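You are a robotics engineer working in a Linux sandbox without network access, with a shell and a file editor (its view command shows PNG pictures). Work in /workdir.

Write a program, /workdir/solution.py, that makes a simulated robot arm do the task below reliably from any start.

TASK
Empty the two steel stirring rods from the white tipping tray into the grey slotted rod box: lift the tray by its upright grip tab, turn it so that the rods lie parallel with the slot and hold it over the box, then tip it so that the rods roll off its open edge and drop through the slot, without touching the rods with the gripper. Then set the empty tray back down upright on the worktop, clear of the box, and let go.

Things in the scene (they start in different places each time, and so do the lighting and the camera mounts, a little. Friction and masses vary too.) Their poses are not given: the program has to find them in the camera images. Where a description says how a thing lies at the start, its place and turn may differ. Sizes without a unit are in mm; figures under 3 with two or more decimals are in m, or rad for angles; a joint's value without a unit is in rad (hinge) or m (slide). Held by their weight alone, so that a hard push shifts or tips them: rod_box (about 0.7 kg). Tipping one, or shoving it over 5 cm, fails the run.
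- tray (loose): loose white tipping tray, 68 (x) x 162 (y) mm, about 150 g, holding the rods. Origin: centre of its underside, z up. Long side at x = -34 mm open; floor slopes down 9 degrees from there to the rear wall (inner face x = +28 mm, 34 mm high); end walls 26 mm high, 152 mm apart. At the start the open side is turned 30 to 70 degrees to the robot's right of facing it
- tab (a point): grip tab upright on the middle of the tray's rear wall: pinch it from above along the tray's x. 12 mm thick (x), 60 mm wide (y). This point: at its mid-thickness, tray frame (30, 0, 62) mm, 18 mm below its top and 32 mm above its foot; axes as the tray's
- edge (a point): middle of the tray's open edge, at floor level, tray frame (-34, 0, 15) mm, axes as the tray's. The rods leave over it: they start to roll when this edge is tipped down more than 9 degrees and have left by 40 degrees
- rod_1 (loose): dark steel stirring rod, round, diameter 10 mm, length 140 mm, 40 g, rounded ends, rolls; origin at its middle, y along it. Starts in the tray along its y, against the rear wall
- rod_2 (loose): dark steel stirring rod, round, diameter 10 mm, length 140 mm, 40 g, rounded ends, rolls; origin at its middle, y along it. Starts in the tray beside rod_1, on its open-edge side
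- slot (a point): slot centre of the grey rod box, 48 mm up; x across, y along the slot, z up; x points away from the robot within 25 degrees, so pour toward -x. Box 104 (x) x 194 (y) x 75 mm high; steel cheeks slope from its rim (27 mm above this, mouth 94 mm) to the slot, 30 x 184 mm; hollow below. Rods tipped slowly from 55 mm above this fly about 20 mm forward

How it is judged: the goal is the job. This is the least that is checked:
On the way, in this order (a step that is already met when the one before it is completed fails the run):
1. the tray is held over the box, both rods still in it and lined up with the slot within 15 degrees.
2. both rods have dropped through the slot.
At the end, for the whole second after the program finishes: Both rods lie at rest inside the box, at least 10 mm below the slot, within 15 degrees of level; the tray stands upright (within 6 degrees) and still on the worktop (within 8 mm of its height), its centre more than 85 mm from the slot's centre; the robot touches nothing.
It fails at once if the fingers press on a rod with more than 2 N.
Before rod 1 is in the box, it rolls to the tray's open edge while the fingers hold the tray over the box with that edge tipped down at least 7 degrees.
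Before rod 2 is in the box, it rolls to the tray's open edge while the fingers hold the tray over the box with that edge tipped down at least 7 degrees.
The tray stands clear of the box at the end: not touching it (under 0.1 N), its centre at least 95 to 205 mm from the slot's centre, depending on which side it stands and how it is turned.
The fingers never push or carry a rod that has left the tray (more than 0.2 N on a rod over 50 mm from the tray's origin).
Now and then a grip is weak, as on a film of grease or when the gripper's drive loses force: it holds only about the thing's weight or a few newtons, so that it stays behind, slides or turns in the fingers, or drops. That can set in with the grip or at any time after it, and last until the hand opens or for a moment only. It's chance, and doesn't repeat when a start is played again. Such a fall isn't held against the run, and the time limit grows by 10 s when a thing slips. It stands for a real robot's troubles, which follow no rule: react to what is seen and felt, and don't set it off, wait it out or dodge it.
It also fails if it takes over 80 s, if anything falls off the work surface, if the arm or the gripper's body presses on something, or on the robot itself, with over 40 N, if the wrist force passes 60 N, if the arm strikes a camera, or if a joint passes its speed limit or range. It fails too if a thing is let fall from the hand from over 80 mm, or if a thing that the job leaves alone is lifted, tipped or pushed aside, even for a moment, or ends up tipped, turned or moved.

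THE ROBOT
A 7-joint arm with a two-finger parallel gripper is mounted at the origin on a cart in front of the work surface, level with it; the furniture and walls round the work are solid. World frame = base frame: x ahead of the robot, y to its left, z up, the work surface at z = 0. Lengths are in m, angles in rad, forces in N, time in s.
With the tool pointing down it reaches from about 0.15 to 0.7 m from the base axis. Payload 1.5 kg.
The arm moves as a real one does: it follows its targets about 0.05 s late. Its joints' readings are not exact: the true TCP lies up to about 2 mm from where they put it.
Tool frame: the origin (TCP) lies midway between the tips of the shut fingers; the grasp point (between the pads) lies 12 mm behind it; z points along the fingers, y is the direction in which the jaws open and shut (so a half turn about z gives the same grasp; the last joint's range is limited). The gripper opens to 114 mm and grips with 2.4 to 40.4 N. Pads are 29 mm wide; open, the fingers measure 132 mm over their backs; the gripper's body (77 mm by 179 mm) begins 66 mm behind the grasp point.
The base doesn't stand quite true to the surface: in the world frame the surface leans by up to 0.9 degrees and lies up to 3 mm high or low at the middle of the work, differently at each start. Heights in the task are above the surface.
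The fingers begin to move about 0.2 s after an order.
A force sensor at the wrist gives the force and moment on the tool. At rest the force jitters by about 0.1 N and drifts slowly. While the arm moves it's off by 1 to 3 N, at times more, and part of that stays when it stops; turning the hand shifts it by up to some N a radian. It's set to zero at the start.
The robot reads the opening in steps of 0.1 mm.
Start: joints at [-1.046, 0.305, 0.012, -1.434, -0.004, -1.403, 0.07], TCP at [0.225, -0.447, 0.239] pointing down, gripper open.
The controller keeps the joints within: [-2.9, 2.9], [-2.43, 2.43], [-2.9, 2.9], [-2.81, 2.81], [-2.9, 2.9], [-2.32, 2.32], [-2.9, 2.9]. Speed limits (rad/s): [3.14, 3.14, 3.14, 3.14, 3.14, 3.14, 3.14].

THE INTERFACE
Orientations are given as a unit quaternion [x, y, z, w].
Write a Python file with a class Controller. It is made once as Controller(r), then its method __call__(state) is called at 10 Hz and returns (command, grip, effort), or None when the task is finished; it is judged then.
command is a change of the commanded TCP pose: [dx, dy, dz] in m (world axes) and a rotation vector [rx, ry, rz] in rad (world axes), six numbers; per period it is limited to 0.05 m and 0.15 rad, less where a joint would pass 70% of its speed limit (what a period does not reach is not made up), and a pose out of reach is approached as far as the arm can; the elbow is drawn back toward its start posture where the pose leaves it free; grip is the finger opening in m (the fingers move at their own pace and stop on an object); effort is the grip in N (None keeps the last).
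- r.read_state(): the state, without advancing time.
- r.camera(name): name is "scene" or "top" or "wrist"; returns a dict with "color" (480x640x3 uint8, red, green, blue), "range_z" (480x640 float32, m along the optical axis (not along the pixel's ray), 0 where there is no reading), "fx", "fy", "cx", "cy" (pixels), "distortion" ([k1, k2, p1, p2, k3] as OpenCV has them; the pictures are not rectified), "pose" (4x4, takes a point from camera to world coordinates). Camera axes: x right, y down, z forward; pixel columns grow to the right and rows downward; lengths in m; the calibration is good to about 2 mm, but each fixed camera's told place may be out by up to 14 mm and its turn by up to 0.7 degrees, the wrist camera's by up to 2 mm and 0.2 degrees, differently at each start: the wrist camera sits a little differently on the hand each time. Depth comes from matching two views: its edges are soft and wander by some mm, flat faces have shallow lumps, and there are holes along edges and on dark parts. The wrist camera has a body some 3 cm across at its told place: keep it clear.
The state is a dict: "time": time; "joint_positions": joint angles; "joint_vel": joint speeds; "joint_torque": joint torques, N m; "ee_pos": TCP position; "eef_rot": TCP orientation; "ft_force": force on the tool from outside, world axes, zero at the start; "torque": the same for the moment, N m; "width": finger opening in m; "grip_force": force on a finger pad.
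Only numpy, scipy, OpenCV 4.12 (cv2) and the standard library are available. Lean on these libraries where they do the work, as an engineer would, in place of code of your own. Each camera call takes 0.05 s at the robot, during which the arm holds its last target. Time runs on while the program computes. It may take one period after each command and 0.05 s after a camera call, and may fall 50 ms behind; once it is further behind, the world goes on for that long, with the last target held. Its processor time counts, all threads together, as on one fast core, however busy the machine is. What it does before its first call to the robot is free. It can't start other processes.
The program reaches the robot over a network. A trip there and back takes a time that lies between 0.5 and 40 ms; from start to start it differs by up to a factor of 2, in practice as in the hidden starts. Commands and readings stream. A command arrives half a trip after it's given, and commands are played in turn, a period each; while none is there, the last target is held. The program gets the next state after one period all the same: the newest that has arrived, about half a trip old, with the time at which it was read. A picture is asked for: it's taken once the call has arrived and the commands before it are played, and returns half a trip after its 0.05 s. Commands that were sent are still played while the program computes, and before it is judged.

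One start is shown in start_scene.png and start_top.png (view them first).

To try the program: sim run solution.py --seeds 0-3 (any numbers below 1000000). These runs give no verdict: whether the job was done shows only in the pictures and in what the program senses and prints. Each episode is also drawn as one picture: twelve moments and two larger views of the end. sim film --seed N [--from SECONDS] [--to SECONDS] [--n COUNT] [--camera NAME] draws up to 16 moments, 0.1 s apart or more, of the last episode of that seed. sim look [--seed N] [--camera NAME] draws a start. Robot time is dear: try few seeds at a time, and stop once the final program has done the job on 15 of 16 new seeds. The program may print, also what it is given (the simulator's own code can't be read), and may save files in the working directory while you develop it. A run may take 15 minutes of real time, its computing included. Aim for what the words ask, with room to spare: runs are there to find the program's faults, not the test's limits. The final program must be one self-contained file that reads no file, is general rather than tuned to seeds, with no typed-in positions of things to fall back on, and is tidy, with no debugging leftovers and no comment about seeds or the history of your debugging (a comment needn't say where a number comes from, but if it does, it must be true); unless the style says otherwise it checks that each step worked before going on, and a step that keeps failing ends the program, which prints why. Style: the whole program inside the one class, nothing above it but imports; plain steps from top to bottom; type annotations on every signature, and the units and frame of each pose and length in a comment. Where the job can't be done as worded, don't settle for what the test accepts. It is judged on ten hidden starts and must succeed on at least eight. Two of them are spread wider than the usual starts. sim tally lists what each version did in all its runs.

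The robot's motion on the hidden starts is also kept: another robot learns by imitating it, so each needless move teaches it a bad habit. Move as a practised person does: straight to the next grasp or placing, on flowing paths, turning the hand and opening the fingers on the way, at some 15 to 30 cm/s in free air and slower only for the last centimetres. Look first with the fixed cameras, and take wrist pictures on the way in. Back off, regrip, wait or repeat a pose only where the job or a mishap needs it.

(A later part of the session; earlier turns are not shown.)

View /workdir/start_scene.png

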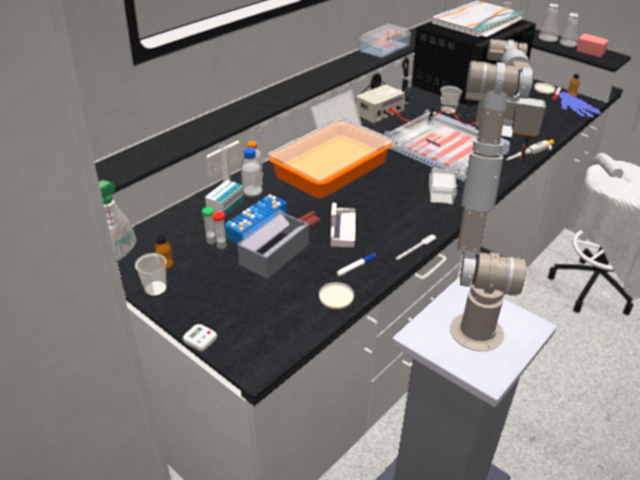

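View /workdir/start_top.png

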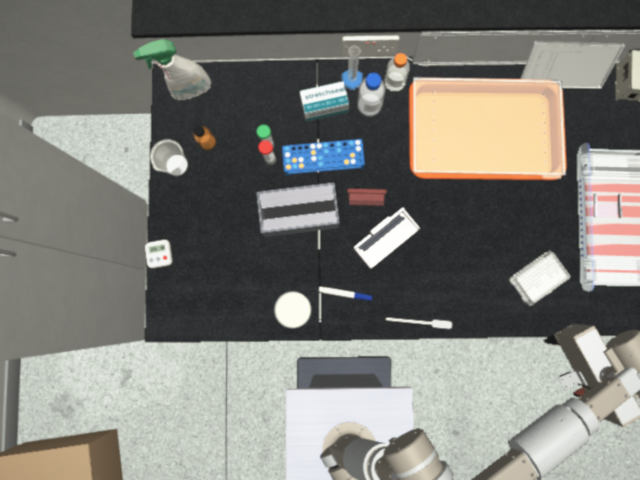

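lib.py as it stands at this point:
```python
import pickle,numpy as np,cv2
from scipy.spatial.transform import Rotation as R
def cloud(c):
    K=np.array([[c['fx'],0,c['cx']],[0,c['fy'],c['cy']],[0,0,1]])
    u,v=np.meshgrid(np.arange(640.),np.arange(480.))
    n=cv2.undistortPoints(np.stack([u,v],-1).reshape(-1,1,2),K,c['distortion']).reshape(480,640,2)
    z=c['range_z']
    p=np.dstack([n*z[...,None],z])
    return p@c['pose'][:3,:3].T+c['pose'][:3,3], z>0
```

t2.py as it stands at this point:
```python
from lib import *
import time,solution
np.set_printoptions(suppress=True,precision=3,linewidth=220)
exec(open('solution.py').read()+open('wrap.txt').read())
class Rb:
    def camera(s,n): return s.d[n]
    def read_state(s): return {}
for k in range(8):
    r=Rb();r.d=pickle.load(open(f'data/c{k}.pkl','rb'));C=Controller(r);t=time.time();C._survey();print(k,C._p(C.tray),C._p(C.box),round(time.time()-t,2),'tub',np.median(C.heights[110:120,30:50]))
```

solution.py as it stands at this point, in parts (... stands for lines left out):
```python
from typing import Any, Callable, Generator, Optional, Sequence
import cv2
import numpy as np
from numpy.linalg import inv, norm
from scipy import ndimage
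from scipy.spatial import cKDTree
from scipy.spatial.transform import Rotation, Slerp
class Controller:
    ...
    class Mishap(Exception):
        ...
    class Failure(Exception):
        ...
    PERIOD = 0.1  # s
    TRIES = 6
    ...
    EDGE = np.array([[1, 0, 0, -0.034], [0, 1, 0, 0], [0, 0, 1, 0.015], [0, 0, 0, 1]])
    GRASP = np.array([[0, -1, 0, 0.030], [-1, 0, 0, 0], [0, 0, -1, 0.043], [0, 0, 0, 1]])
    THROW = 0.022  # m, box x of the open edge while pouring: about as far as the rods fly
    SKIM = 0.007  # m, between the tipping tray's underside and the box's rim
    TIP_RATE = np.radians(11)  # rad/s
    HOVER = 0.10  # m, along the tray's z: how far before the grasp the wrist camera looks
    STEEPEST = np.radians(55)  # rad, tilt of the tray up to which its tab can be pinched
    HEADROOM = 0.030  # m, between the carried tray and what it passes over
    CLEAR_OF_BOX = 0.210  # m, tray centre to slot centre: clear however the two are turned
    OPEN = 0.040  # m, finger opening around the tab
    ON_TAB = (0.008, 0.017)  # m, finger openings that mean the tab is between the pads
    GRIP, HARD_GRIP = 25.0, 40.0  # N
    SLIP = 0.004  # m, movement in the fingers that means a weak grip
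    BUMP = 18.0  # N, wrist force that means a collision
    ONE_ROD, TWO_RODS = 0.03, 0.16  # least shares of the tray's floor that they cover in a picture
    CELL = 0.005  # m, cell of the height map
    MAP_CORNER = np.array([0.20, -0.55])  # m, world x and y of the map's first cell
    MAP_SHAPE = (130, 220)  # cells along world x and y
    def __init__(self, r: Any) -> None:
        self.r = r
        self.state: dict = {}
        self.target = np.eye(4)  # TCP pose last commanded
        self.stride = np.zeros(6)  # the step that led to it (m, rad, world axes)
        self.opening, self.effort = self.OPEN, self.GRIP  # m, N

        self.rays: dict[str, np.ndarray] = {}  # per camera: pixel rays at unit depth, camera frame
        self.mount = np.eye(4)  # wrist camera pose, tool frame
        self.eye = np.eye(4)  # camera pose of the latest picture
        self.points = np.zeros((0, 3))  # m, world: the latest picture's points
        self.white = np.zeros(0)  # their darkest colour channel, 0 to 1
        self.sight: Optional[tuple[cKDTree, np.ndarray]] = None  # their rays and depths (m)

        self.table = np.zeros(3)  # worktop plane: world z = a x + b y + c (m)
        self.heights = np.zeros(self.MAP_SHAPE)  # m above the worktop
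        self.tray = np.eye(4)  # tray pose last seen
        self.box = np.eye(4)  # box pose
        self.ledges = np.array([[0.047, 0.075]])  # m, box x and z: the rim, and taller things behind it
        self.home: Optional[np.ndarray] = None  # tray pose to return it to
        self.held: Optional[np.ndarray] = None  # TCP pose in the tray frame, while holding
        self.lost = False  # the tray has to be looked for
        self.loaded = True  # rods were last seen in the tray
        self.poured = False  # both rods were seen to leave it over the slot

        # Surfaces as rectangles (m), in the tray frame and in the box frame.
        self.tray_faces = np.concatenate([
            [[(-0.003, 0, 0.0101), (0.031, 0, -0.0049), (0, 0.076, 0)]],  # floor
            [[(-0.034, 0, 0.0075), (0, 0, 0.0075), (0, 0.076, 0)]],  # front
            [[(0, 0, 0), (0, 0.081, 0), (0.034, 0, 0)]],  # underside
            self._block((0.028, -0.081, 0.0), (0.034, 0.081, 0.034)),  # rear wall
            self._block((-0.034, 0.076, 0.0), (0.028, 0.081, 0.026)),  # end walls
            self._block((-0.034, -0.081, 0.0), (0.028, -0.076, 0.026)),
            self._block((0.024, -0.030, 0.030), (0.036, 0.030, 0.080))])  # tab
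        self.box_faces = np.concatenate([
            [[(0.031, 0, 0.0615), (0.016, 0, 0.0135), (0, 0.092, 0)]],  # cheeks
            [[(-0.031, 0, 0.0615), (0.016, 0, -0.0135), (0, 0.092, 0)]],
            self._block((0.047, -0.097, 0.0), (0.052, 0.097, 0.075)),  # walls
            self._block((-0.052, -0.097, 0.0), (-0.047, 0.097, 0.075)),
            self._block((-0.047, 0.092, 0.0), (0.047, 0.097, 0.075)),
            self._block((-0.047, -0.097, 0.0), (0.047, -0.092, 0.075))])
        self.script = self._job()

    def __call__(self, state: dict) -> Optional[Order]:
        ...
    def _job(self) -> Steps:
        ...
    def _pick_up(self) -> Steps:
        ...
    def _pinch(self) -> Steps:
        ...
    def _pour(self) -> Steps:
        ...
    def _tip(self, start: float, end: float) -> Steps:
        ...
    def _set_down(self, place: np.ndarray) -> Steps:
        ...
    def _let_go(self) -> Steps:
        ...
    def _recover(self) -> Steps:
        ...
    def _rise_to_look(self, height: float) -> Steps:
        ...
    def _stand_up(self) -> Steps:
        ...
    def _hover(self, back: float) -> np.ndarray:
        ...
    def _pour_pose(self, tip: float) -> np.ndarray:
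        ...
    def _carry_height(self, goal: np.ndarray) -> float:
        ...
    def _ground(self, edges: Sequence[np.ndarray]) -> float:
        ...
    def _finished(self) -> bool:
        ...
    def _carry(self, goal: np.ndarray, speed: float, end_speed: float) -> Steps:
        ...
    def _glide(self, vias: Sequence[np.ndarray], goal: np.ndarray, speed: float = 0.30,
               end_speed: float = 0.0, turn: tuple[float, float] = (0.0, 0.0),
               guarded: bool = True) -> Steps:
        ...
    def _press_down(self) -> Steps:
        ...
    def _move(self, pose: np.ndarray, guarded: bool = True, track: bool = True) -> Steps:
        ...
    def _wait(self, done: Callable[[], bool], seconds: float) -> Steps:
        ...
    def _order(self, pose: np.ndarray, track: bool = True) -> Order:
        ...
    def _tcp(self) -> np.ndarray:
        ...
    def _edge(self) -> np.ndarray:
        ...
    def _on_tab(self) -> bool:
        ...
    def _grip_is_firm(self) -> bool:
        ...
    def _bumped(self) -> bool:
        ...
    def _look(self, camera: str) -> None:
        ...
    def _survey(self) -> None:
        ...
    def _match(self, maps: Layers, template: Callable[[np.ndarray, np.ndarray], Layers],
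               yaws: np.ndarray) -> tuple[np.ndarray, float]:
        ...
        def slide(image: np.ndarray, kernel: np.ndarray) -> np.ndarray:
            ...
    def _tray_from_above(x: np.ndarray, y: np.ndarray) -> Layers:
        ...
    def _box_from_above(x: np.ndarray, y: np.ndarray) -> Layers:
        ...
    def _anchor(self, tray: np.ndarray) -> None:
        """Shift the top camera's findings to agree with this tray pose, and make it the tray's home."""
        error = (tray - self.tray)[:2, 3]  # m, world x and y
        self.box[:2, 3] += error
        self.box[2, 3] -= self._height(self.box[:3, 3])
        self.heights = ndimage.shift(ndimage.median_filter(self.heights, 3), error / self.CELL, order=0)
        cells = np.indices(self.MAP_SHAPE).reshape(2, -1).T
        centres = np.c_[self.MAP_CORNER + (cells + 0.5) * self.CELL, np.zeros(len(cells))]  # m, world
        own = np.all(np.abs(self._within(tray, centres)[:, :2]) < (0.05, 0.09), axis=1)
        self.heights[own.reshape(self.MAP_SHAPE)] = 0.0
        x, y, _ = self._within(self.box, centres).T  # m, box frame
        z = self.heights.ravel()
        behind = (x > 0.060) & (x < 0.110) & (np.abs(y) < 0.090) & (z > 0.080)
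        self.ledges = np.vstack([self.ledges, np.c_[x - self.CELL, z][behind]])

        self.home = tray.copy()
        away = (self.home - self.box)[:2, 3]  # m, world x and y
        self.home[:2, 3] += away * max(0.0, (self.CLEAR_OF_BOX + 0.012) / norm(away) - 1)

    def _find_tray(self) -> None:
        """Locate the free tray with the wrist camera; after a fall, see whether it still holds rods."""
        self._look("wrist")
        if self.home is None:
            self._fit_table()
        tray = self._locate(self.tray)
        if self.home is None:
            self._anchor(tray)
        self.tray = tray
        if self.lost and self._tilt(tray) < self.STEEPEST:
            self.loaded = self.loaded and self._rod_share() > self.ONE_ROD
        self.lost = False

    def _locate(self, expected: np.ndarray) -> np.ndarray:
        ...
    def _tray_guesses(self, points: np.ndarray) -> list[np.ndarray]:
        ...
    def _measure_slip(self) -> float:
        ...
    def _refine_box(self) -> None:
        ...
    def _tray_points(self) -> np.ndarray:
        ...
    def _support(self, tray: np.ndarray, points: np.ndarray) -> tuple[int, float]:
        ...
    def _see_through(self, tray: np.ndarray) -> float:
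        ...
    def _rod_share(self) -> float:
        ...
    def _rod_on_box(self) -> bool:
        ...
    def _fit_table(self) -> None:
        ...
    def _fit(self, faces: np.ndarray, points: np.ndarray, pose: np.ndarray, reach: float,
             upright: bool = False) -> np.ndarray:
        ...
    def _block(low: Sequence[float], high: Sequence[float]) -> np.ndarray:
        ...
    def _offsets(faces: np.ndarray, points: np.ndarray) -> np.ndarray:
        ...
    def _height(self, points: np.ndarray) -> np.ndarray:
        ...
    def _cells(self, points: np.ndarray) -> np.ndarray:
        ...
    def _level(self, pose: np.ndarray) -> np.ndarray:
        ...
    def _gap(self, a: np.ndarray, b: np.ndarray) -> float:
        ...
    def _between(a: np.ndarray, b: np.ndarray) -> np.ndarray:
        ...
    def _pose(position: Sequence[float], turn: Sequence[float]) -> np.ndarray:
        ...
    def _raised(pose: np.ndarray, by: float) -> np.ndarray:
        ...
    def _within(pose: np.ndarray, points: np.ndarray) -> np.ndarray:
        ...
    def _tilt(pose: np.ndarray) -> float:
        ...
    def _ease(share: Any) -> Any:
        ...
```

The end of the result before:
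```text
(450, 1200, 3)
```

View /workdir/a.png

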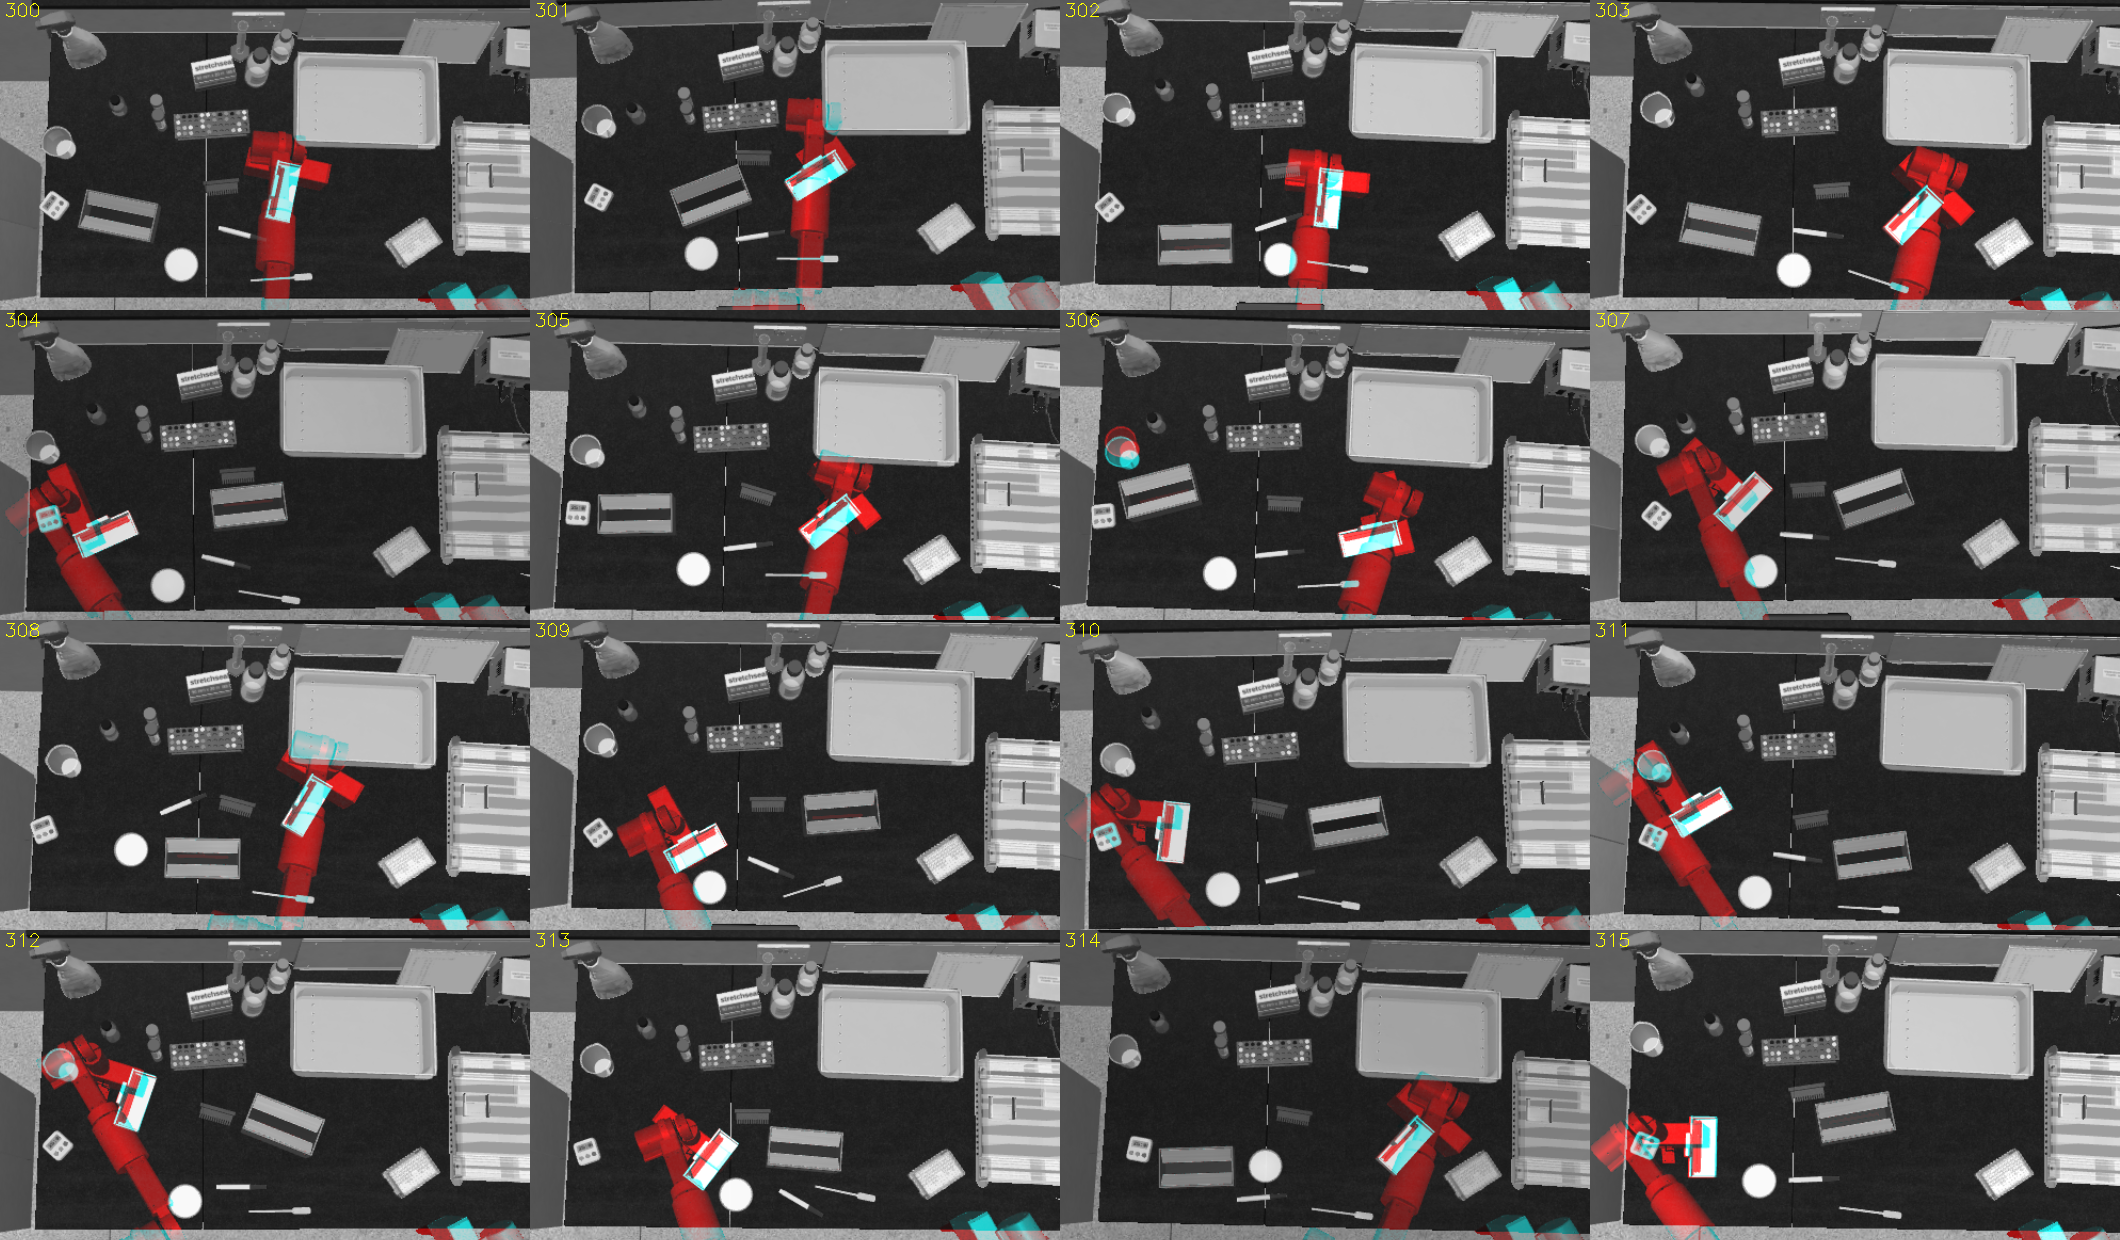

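```bash
cd /workdir; sim film --seed 306 --from 6.2 --to 9.2 --n 16 --camera scene; cp $(ls -t pics/part* | head -1) a.png; cat solution.py wrap.txt > dev.py; rm data/r_*;  sed -i "s/print('weak',/print('ledges',s.ledges.round(3),[round(1e3*(s._pour_pose(a)-s.box)[2,3]) for a in (0,.16,.3,.4)]); print('weak',/" dev.py; sim run dev.py --seeds 306; sim tally | tail -2; cat > t5.py <<'E'
from lib import *
import solution,glob
class Rb:
    def camera(s,n): return s.c
log,shots=pickle.load(open(glob.glob('data/r_*')[0],'rb'))
r=Rb();r.c=shots[1][2];C=solution.Controller(r);C._survey()
H=C.heights
h=cv2.applyColorMap(np.clip(H/0.15*255,0,255).astype(np.uint8),cv2.COLORMAP_TURBO)[::-1,::-1]
ims=[cv2.resize(h[20:80,0:80],(640,480),interpolation=cv2.INTER_NEAREST)]
c=shots[4][2];P,ok=cloud(c);hh=cv2.applyColorMap(np.clip(P[...,2]/0.15*255,0,255).astype(np.uint8),cv2.COLORMAP_TURBO);hh[~ok]=0
cv2.imwrite('b.png',np.hstack(ims+[c['color'][...,::-1],hh]))
p=C._within(C.box,C.points);z=C._height(C.points);k=(p[:,0]>.056)&(p[:,0]<.2)&(p[:,1]>0)&(p[:,1]<.2)&(z>.06);print(np.percentile(z[k],[50,90,99]),p[k].min(0))
E
python3 t5.py
```

View /workdir/a.png

View /workdir/b.png

```text
picture: /workdir/pics/part_16_306.png
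seed 306: ran (15.09 s, 0.23 s of it while the program computed)
  peaks (forces smoothed over 0.04 s; joint_speed as a share of its limit): {'wrist_N': 9.29, 'joint_speed': 0.29}
  printed:
     match [ 482.5 -237.5   -8.4] [ 0.  0. 20.] 0.0128
     match [582.5 332.5   0.7] [ 0.  0. 20.] 0.0211
    1.9 find [ 470.9 -235.9   -2.6] [ 0.8 -0.3 13.9] [1.602e+03 9.800e-01] loaded True h -0.0
    3.5 slip 0.9 [-0.5  1.5  0.9] [ 0.3 -0.   0.9] [3.359e+03 9.900e-01] g 25 z 14
    6.7 box [575.5 328.    4.6] [ 0.   0.  15.5] moved [ 3.  -9.8  0.5] [ 0.   0.  -0.3]
    6.7 slip 0.4 [0.  1.5 0.5] [ 0.2 -0.   0.3] [3.337e+03 9.900e-01] g 25 z 106
       rods 0.231
    8.9 slip 0.4 [-1.6  1.6  0.8] [0.4 0.3 0.8] [3.371e+03 9.800e-01] g 25 z 92
       rods 0.000
    11.9 slip 0.5 [-1.4  1.9  0.8] [0.4 0.1 1.1] [3.33e+03 9.80e-01] g 25 z 40
    13.7 find [ 468.5 -234.5   -2.3] [ 1.   0.4 13.7] [1.571e+03 9.800e-01] loaded False h 0.2
    Done: the rods are poured and the tray is back on the worktop.
    ledges [[0.047 0.075]] [97, 93, 90, 88]
    weak [(3.1, 7.0)] 1
    log data/r_247767.pkl t=13.7
seed 306 drawn, picture: /workdir/pics/film_87_306.png
1 run
version 34, solution.py as it stands: 16 runs, on seeds 300-315; peak wrist force 10 N, highest fall 72 mm, largest shift of a thing to be left alone 27 mm
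version 35, dev.py: 1 runs, on seeds 306; peak wrist force 9 N, highest fall 63 mm, largest shift of a thing to be left alone 28 mm
[0.06986552 0.0757707  0.07995892] [0.09134079 0.03985658 0.0610585 ]
```

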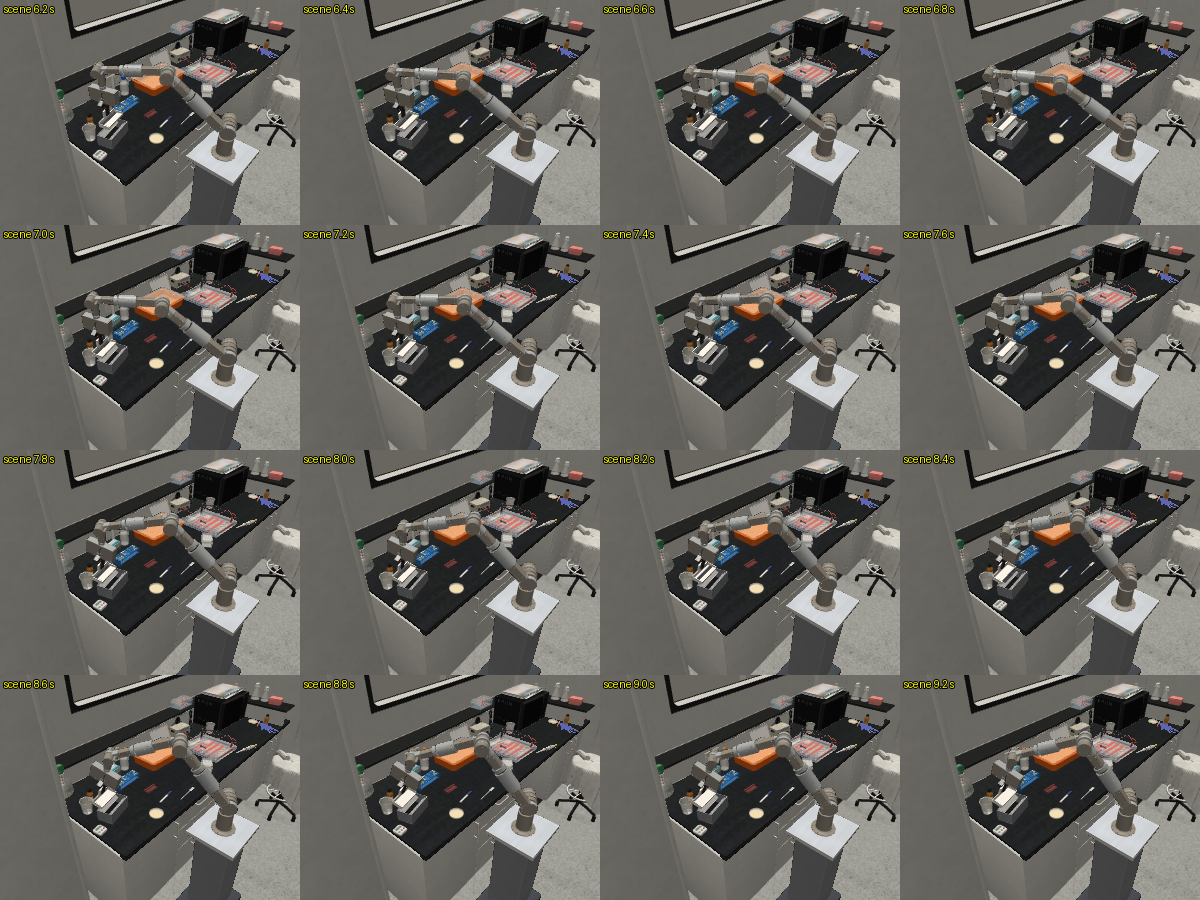

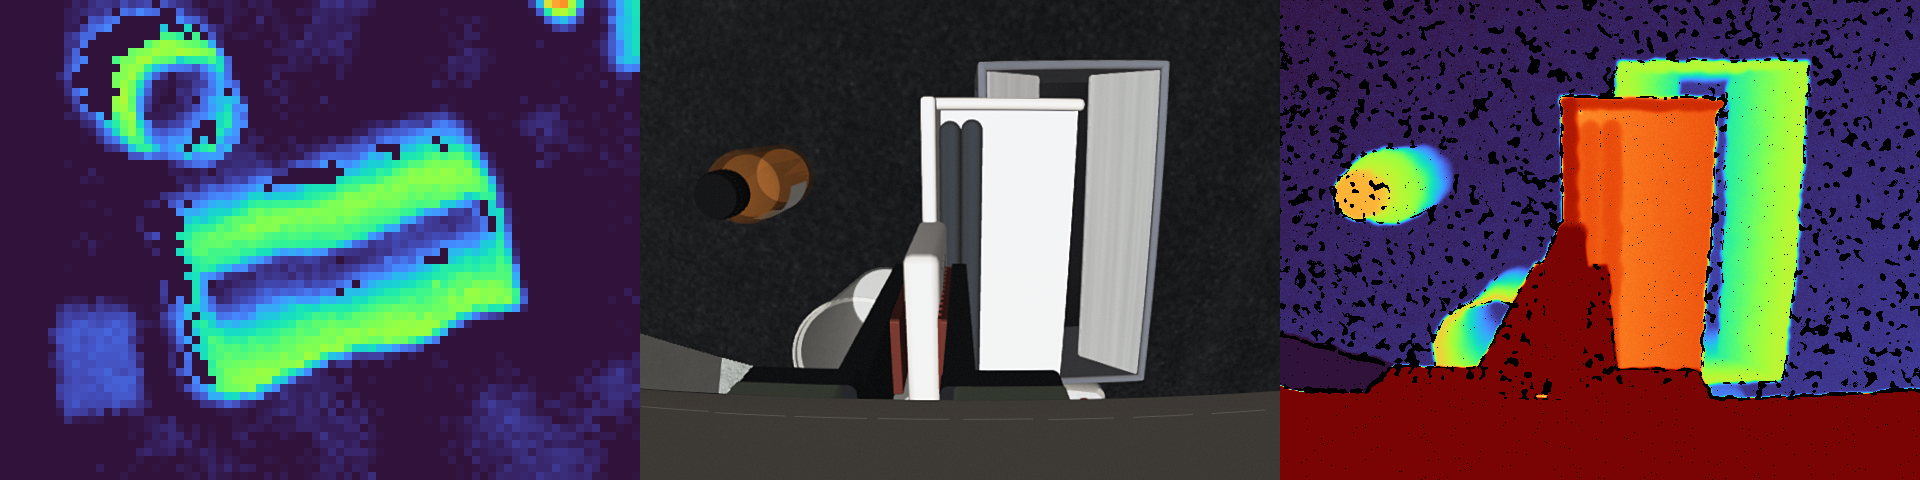

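```bash
cd /workdir; cp data/r_247767.pkl data/s306.pkl; python3 - <<'E'
s=open('solution.py').read()
a=s.index("        x, y, _ = self._within(self.box, centres).T"); b=s.index("        self.home = tray.copy()")
s=s[:a].rstrip("\n")+"\n        self._find_ledges(centres)\n\n"+s[b:]
a=s.index("    def _find_tray")
s=s[:a]+'''    def _find_ledges(self, centres: np.ndarray) -> None:
        """Note what stands just behind the box, given the map cells' centres (m, world).

        The top camera blurs thin things, such as a beaker's rim, and reads them too low. So each
        thing counts as high as its top all over, and the higher the more uneven it looks.
        """
        x, y, _ = self._within(self.box, centres).T.reshape(3, *self.MAP_SHAPE)  # m, box frame
        behind = (x > 0.068) & (x < 0.180) & (np.abs(y) < 0.170) & (self.heights > 0.030)
        things, count = ndimage.label(behind, np.ones((3, 3)))
        for label in range(1, count + 1):
            readings = self.heights[things == label]  # m above the worktop
            self.heights[things == label] = readings.max() + min(0.025, readings.max() - np.median(readings))
        under = behind & (x < 0.102) & (np.abs(y) < 0.093)
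        self.ledges = np.vstack([self.ledges, np.c_[x[under] - 0.008, self.heights[under]]])

'''+s[a:]
s=s.replace("ndimage.shift(ndimage.median_filter(self.heights, 3), error","ndimage.shift(self.heights, error")
s=s.replace("the rim, and taller things behind it","the rim, and things behind it")
open('solution.py','w').write(s)
E
cat > t6.py <<'E'
from lib import *
import solution,glob
np.set_printoptions(suppress=True,precision=3)
class Rb:
    def camera(s,n): return s.c
log,shots=pickle.load(open('data/s306.pkl','rb'))
tops=[shots[1][2]]+[pickle.load(open(f'data/c{k}.pkl','rb'))['top'] for k in range(8)]
for c in tops:
    r=Rb();r.c=c;C=solution.Controller(r);C._survey();C._anchor(C.tray)
    L=C.ledges[1:];print(C.box[:2,3],len(L),(L[:,0].min().round(3),L[:,1].max().round(3)) if len(L) else '',[round(1e3*(C._pour_pose(a)-C.box)[2,3]) for a in (0,.16,.3,.4)],'ground',round(C._ground([C._pour_pose(0)])-C.box[2,3],3))
r=Rb();r.c=shots[1][2];C=solution.Controller(r);C._survey();r.c=shots[2][2];C._find_tray();r.c=shots[4][2];C._look('wrist');C._refine_box()
P,ok=cloud(r.c);p=C._within(C.box,P[ok]);k=(p[:,0]>.058)&(p[:,0]<.2)&(p[:,1]>0.02)&(p[:,1]<.2)&(p[:,2]>.08)&(p[:,2]<.104)
print(np.percentile(p[k,2],[50,90,99]),p[k].min(0),p[k].max(0))
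E
python3 t6.py
```

```text
[0.581 0.334] 10 (np.float64(0.061), np.float64(0.1)) [122, 113, 104, 99] ground 0.102
[ 0.609 -0.137] 23 (np.float64(0.06), np.float64(0.104)) [126, 117, 109, 103] ground 0.105
[0.438 0.282] 0  [97, 93, 90, 88] ground 0.073
[ 0.494 -0.182] 0  [97, 93, 90, 88] ground 0.072
[0.56 0.18] 0  [97, 93, 90, 88] ground 0.072
[0.594 0.212] 0  [97, 93, 90, 88] ground 0.073
[ 0.499 -0.231] 0  [97, 93, 90, 88] ground 0.071
[0.48 0.19] 0  [97, 93, 90, 88] ground 0.075
[ 0.47  -0.142] 0  [97, 93, 90, 88] ground 0.072
[0.086 0.089 0.101] [0.096 0.021 0.08 ] [0.165 0.096 0.104]
```

```bash
cd /workdir; cat > t7.py <<'E'
from lib import *
import solution
class Rb:
    def camera(s,n): return s.c
log,shots=pickle.load(open('data/s306.pkl','rb'))
ims=[]
for c in [shots[1][2]]+[pickle.load(open(f'data/c{k}.pkl','rb'))['top'] for k in (0,4)]:
    r=Rb();r.c=c;C=solution.Controller(r);C._survey()
    gx,gy=np.mgrid[.2:-.06:-.0005,.16:-.16:-.0005];P=np.c_[gx.ravel(),gy.ravel(),0*gx.ravel()]@C.box[:3,:3].T+C.box[:3,3]
    H=C.heights[tuple(np.clip(C._cells(P),0,[129,219]).T)].reshape(gx.shape)
    im=cv2.applyColorMap(np.clip(H/0.12*255,0,255).astype(np.uint8),cv2.COLORMAP_TURBO)
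    f=lambda x,y:(int((.16-y)/.0005),int((.2-x)/.0005))
    cv2.rectangle(im,f(.052,.097),f(-.052,-.097),(255,255,255));cv2.rectangle(im,f(.09,.081),f(.022,-.081),(255,0,255));ims.append(im)
cv2.imwrite('a.png',np.hstack(ims))
E
python3 t7.py
```

View /workdir/a.png

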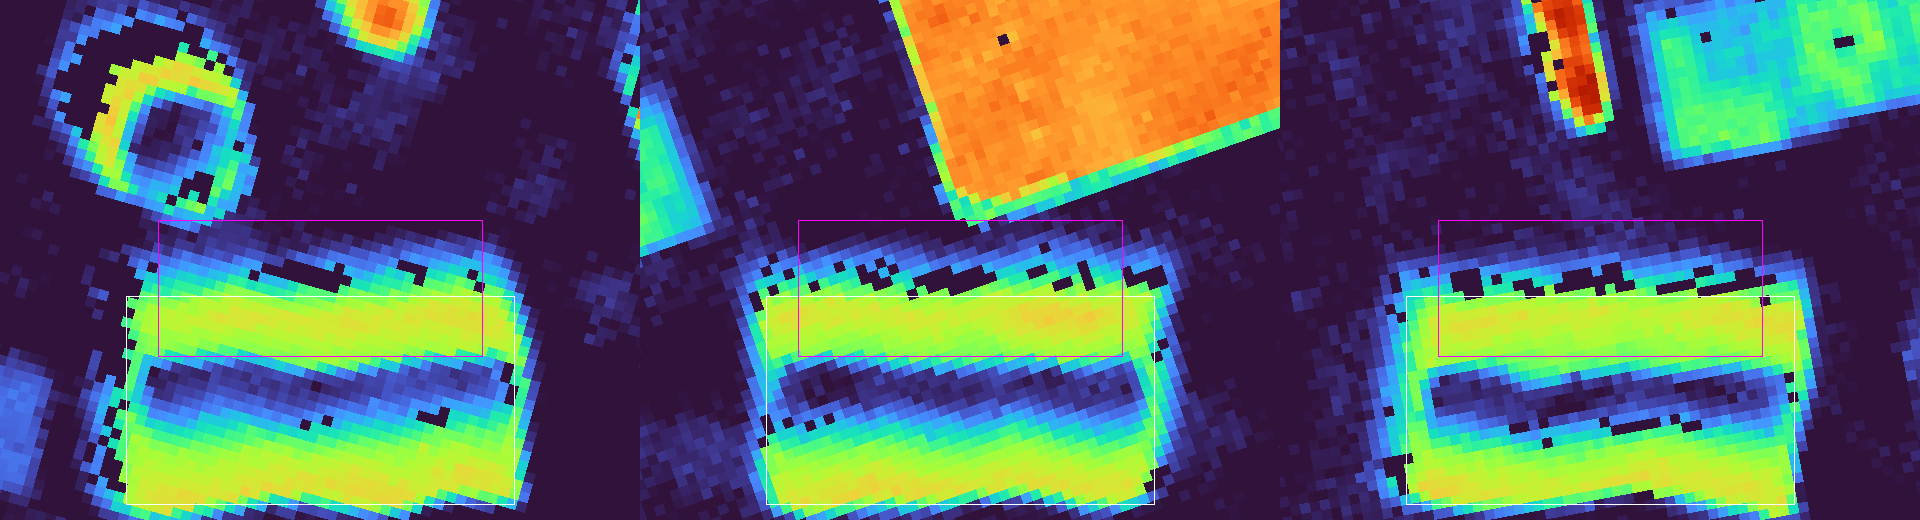

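```bash
cd /workdir; python3 - <<'E'
s=open('solution.py').read()
a="""            readings = self.heights[things == label]  # m above the worktop
            self.heights[things == label] = readings.max() + min(0.025, readings.max() - np.median(readings))
"""
assert a in s
s=s.replace(a,"""            middle, top = np.percentile(self.heights[things == label], [50, 92])  # m above the worktop
            self.heights[things == label] = top + min(0.025, top - middle)
""")
open('solution.py','w').write(s)
E
awk 'length>110{print FNR": "length}' solution.py; python3 t6.py | head -3; sim run solution.py --seeds 306 | head -4; sim tally | tail -1; sim run solution.py --seeds 2 | head -4; sim tally | tail -1; rm pics/part*; sim film --seed 306 --from 8.2 --to 8.7 --n 6 --camera wrist; cp pics/part* a.png
```

View /workdir/a.png

```text
[0.581 0.334] 10 (np.float64(0.061), np.float64(0.091)) [113, 104, 96, 90] ground 0.093
[ 0.609 -0.137] 23 (np.float64(0.06), np.float64(0.096)) [118, 108, 100, 94] ground 0.096
[0.438 0.282] 0  [97, 93, 90, 88] ground 0.073
seed 306: ran (15.21 s, 0.21 s of it while the program computed)
  peaks (forces smoothed over 0.04 s; joint_speed as a share of its limit): {'wrist_N': 9.39, 'joint_speed': 0.29}
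  printed:
    Done: the rods are poured and the tray is back on the worktop.
version 36, solution.py as it stands: 1 runs, on seeds 306; peak wrist force 9 N, highest fall 71 mm, largest shift of a thing to be left alone 0 mm
seed 2: ran (15.53 s, 0.21 s of it while the program computed)
  peaks (forces smoothed over 0.04 s; joint_speed as a share of its limit): {'wrist_N': 5.09, 'joint_speed': 0.24}
  printed:
    Done: the rods are poured and the tray is back on the worktop.
version 36, solution.py as it stands: 2 runs, on seeds 2,306; peak wrist force 9 N, highest fall 71 mm, largest shift of a thing to be left alone 0 mm
picture: /workdir/pics/part_0_306.png
```

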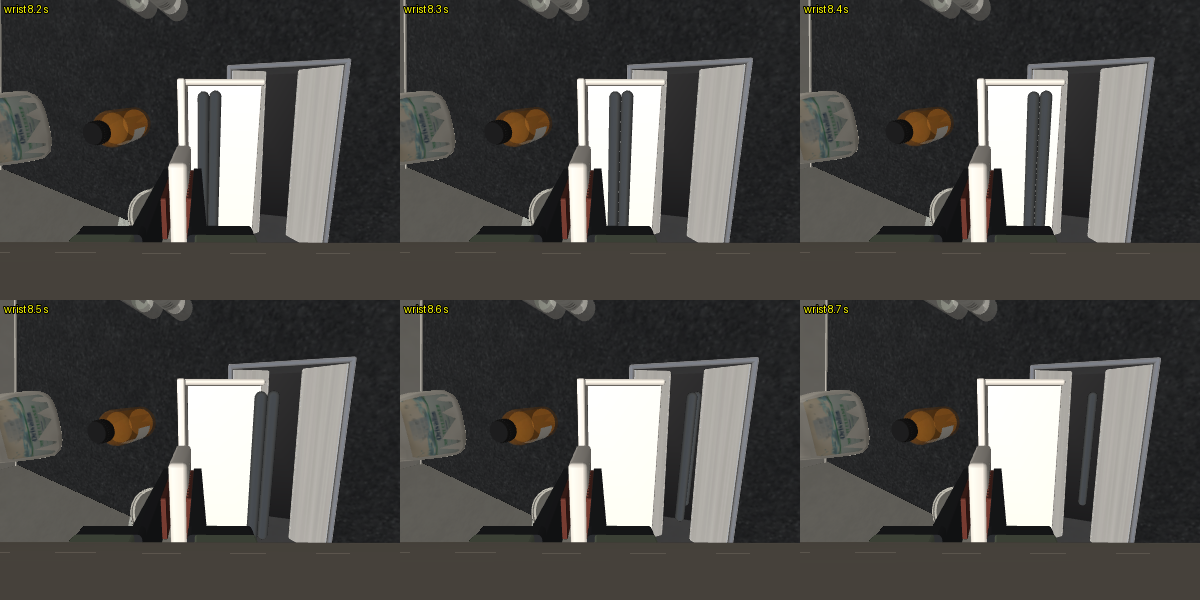

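```bash
cd /workdir; sed -i 's/top + min(0.025, top - middle)/top + min(0.025, 1.5 * (top - middle))/' solution.py; python3 t6.py | head -2; rm -f data/r_*; cat solution.py wrap.txt > dev.py; sim run dev.py --seeds 204 | grep -e find -e Done; cat > t8.py <<'E'
from lib import *
import solution,glob
class Rb:
    def camera(s,n): return s.c
log,shots=pickle.load(open(glob.glob('data/r_*')[0],'rb'))
r=Rb();r.c=shots[1][2];C=solution.Controller(r);C._survey();r.c=shots[2][2];C._find_tray()
c=r.c;P,ok=cloud(c);col=c['color'].astype(int)
red=ok&(col[...,0]>150)&(col[...,1]<80)&(P[...,2]>.08)&(P[...,2]<.14);print('red cap',red.sum(),np.percentile(C._height(P[red]),[50,90]),np.median(P[red],0),np.median(C._within(C.tray,P[red]),0))
i,j=C._cells(np.median(P[red],0)[None])[0];print((C.heights[i-4:i+10,j-4:j+5]*1e3).round())
c=shots[3][2];P,ok=cloud(c);T=c['pose']@np.linalg.inv(np.linalg.inv(log[0][1])@shots[0][2]['pose']);q=C._within(T,P[ok]);
for y in np.arange(.01,.1,.01):
    k=(abs(q[:,1])>y)&(abs(q[:,1])<y+.01)&(q[:,2]<-.002)&(q[:,2]>-.1)&(abs(q[:,0])<.04);print(round(y,2),np.percentile(q[k,2],99).round(3) if k.sum() else '')
cv2.imwrite('a.png',np.hstack([shots[k][2]['color'][...,::-1] for k in (2,3)]))
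E
python3 t8.py
```

View /workdir/a.png

```text
[0.581 0.334] 10 (np.float64(0.061), np.float64(0.099)) [121, 112, 103, 98] ground 0.101
[ 0.609 -0.137] 23 (np.float64(0.06), np.float64(0.098)) [120, 110, 102, 96] ground 0.098
    3.0 find [557.  122.6   3.5] [ 0.3 -0.  16.3] [1.497e+03 9.900e-01] loaded True h -0.0
    12.4 find [557.  122.4   3.4] [ 0.3  0.2 15.1] [1.65e+03 9.70e-01] loaded False h -0.1
    Done: the rods are poured and the tray is back on the worktop.
red cap 1840 [0.11105135 0.11201424] [0.73896114 0.1929105  0.11467405] [0.1944167  0.01774418 0.11105219]
[[ -4.  -4.  -3.  -5.  -3.   2.  -5.   0.   1.]
 [ -5.  -7.  -4.  -1.  -2.   3.  -0.   2.   1.]
 [ -4.  -3.  -5.  10.  40.  40.  26.  10.   2.]
 [ -4.  -5.   0.  38.  91.  95.  74.  27.   4.]
 [ -6.  -6.   1.  59. 109. 111. 105.  69.  17.]
 [ -5.  -6.  -0.  61. 111. 110. 111.  93.  41.]
 [ -2.  -5.   2.  62. 107. 110. 109. 100.  76.]
 [ -3.  -5.   2.  59. 106. 108. 106. 104.  87.]
 [  0.  -6.  -1.  49. 102. 101. 102.  91.   0.]
 [  2.  -1.  -4.  17.  94.  97.  91.  77.  77.]
 [  5.   2.  -0.  33.  94.  99.  96.  85.   0.]
 [  2.   0.   2.  34.  99. 106. 104.  90.  64.]
 [  1.  -1.   3.  46.  96. 109. 106. 102.  90.]
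 [  1.   3.   5.  54. 106. 108. 106. 103.  88.]]
0.01 -0.006
0.02 -0.011
0.03 -0.048
0.04 -0.016
0.05 -0.014
0.06 -0.023
0.07 -0.049
0.08 -0.006
0.09 -0.041
```

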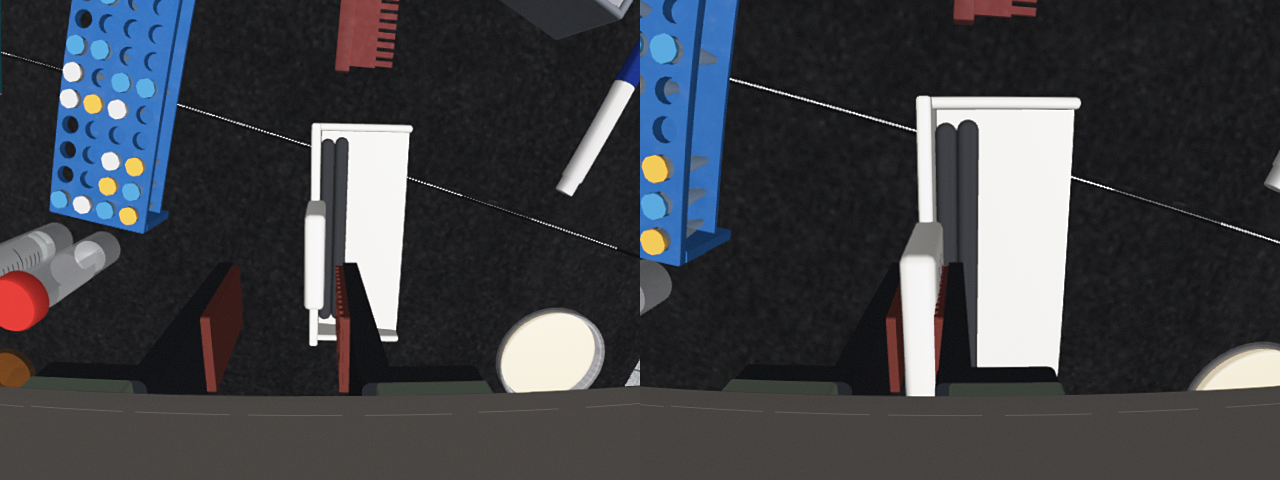

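```bash
cd /workdir; sim run solution.py --seeds 400-407 | grep -v -e drawn -e printed; sim tally | tail -1
```

```text
seed 400: ran (13.6 s, 0.18 s of it while the program computed)
  peaks (forces smoothed over 0.04 s; joint_speed as a share of its limit): {'wrist_N': 5.72, 'joint_speed': 0.54}
    Done: the rods are poured and the tray is back on the worktop.
seed 401: ran (16.5 s, 0.2 s of it while the program computed)
  peaks (forces smoothed over 0.04 s; joint_speed as a share of its limit): {'wrist_N': 4.52, 'joint_speed': 0.22}
    Done: the rods are poured and the tray is back on the worktop.
seed 402: ran (14.38 s, 0.2 s of it while the program computed)
  peaks (forces smoothed over 0.04 s; joint_speed as a share of its limit): {'wrist_N': 6.51, 'joint_speed': 0.5}
    Done: the rods are poured and the tray is back on the worktop.
seed 403: ran (13.67 s, 0.21 s of it while the program computed)
  peaks (forces smoothed over 0.04 s; joint_speed as a share of its limit): {'wrist_N': 9.69, 'joint_speed': 0.34}
    Done: the rods are poured and the tray is back on the worktop.
seed 404: ran (13.47 s, 0.16 s of it while the program computed)
  peaks (forces smoothed over 0.04 s; joint_speed as a share of its limit): {'wrist_N': 5.76, 'joint_speed': 0.32}
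    Done: the rods are poured and the tray is back on the worktop.
seed 405: ran (14.31 s, 0.2 s of it while the program computed)
  peaks (forces smoothed over 0.04 s; joint_speed as a share of its limit): {'wrist_N': 5.63, 'joint_speed': 0.32}
    Done: the rods are poured and the tray is back on the worktop.
seed 406: ran (14.69 s, 0.23 s of it while the program computed)
  peaks (forces smoothed over 0.04 s; joint_speed as a share of its limit): {'wrist_N': 7.19, 'joint_speed': 0.19}
    Done: the rods are poured and the tray is back on the worktop.
seed 407: ran (14.72 s, 0.23 s of it while the program computed)
  peaks (forces smoothed over 0.04 s; joint_speed as a share of its limit): {'wrist_N': 8.11, 'joint_speed': 0.22}
    Done: the rods are poured and the tray is back on the worktop.
8 run
version 38, solution.py as it stands: 8 runs, on seeds 400-407; peak wrist force 10 N, highest fall 72 mm, largest shift of a thing to be left alone 0 mm
```

```bash
cd /workdir; sim run solution.py --seeds 408-415 | grep -v -e drawn -e printed; sim tally | tail -1; python3 -c "
import cv2,glob,numpy as np
ims=[]
for k in range(400,416):
    f=cv2.imread(glob.glob('pics/film_*_%d.png'%k)[0]);im=np.hstack([f[675:,600:][90:320,130:520],cv2.resize(f[760:1020,230:400],(150,230))]);cv2.putText(im,str(k),(4,16),0,.6,(0,255,255));ims.append(im)
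cv2.imwrite('a.png',np.vstack([np.hstack(ims[i:i+4]) for i in range(0,16,4)]))"; python3 - <<'E'
import ast
t=ast.parse(open('/workdir/solution.py').read())
print([type(n).__name__ for n in t.body])
print([f.name for f in ast.walk(t) if isinstance(f,ast.FunctionDef) and (f.returns is None or any(a.annotation is None and a.arg!='self' for a in f.args.args))])
E
```

View /workdir/a.png

```text
seed 408: ran (15.62 s, 0.2 s of it while the program computed)
  peaks (forces smoothed over 0.04 s; joint_speed as a share of its limit): {'wrist_N': 6.04, 'joint_speed': 0.28}
    Done: the rods are poured and the tray is back on the worktop.
seed 409: ran (14.7 s, 0.18 s of it while the program computed)
  peaks (forces smoothed over 0.04 s; joint_speed as a share of its limit): {'wrist_N': 7.13, 'joint_speed': 0.22}
    Done: the rods are poured and the tray is back on the worktop.
seed 410: ran (14.31 s, 0.23 s of it while the program computed)
  peaks (forces smoothed over 0.04 s; joint_speed as a share of its limit): {'wrist_N': 4.77, 'joint_speed': 0.25}
    Done: the rods are poured and the tray is back on the worktop.
seed 411: ran (13.45 s, 0.18 s of it while the program computed)
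  peaks (forces smoothed over 0.04 s; joint_speed as a share of its limit): {'wrist_N': 5.65, 'joint_speed': 0.39}
    Done: the rods are poured and the tray is back on the worktop.
seed 412: ran (14.24 s, 0.23 s of it while the program computed)
  peaks (forces smoothed over 0.04 s; joint_speed as a share of its limit): {'wrist_N': 7.52, 'joint_speed': 0.24}
    Done: the rods are poured and the tray is back on the worktop.
seed 413: ran (15.62 s, 0.23 s of it while the program computed)
  peaks (forces smoothed over 0.04 s; joint_speed as a share of its limit): {'wrist_N': 7.8, 'joint_speed': 0.35}
    Done: the rods are poured and the tray is back on the worktop.
seed 414: ran (15.27 s, 0.2 s of it while the program computed)
  peaks (forces smoothed over 0.04 s; joint_speed as a share of its limit): {'wrist_N': 6.47, 'joint_speed': 0.3}
    Done: the rods are poured and the tray is back on the worktop.
seed 415: ran (20.3 s, 0.21 s of it while the program computed)
  peaks (forces smoothed over 0.04 s; joint_speed as a share of its limit): {'wrist_N': 7.29, 'joint_speed': 0.24}
    Mishap: the grip is weak, setting the tray down to grip it again.
    Done: the rods are poured and the tray is back on the worktop.
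8 run
version 38, solution.py as it stands: 16 runs, on seeds 400-415; peak wrist force 10 N, highest fall 72 mm, largest shift of a thing to be left alone 0 mm
['ImportFrom', 'Import', 'Import', 'ImportFrom', 'ImportFrom', 'ImportFrom', 'ImportFrom', 'ClassDef']
[]
```

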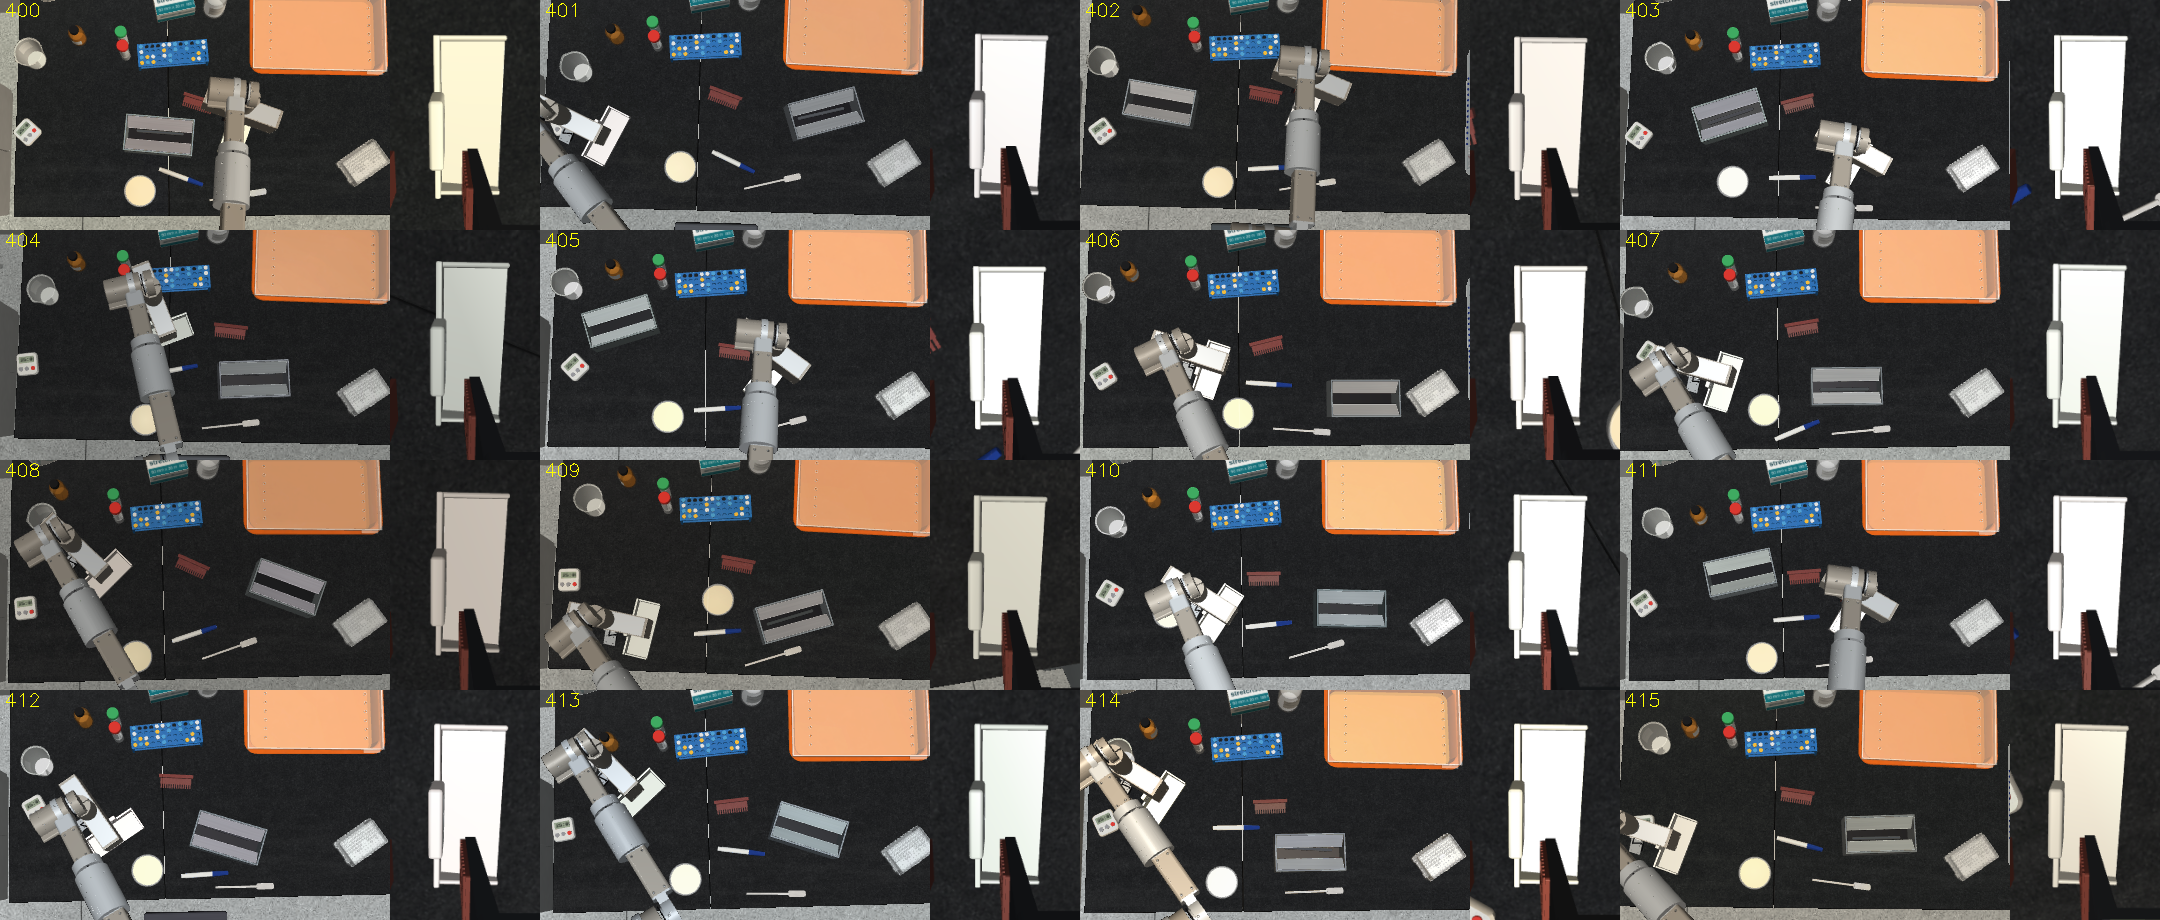

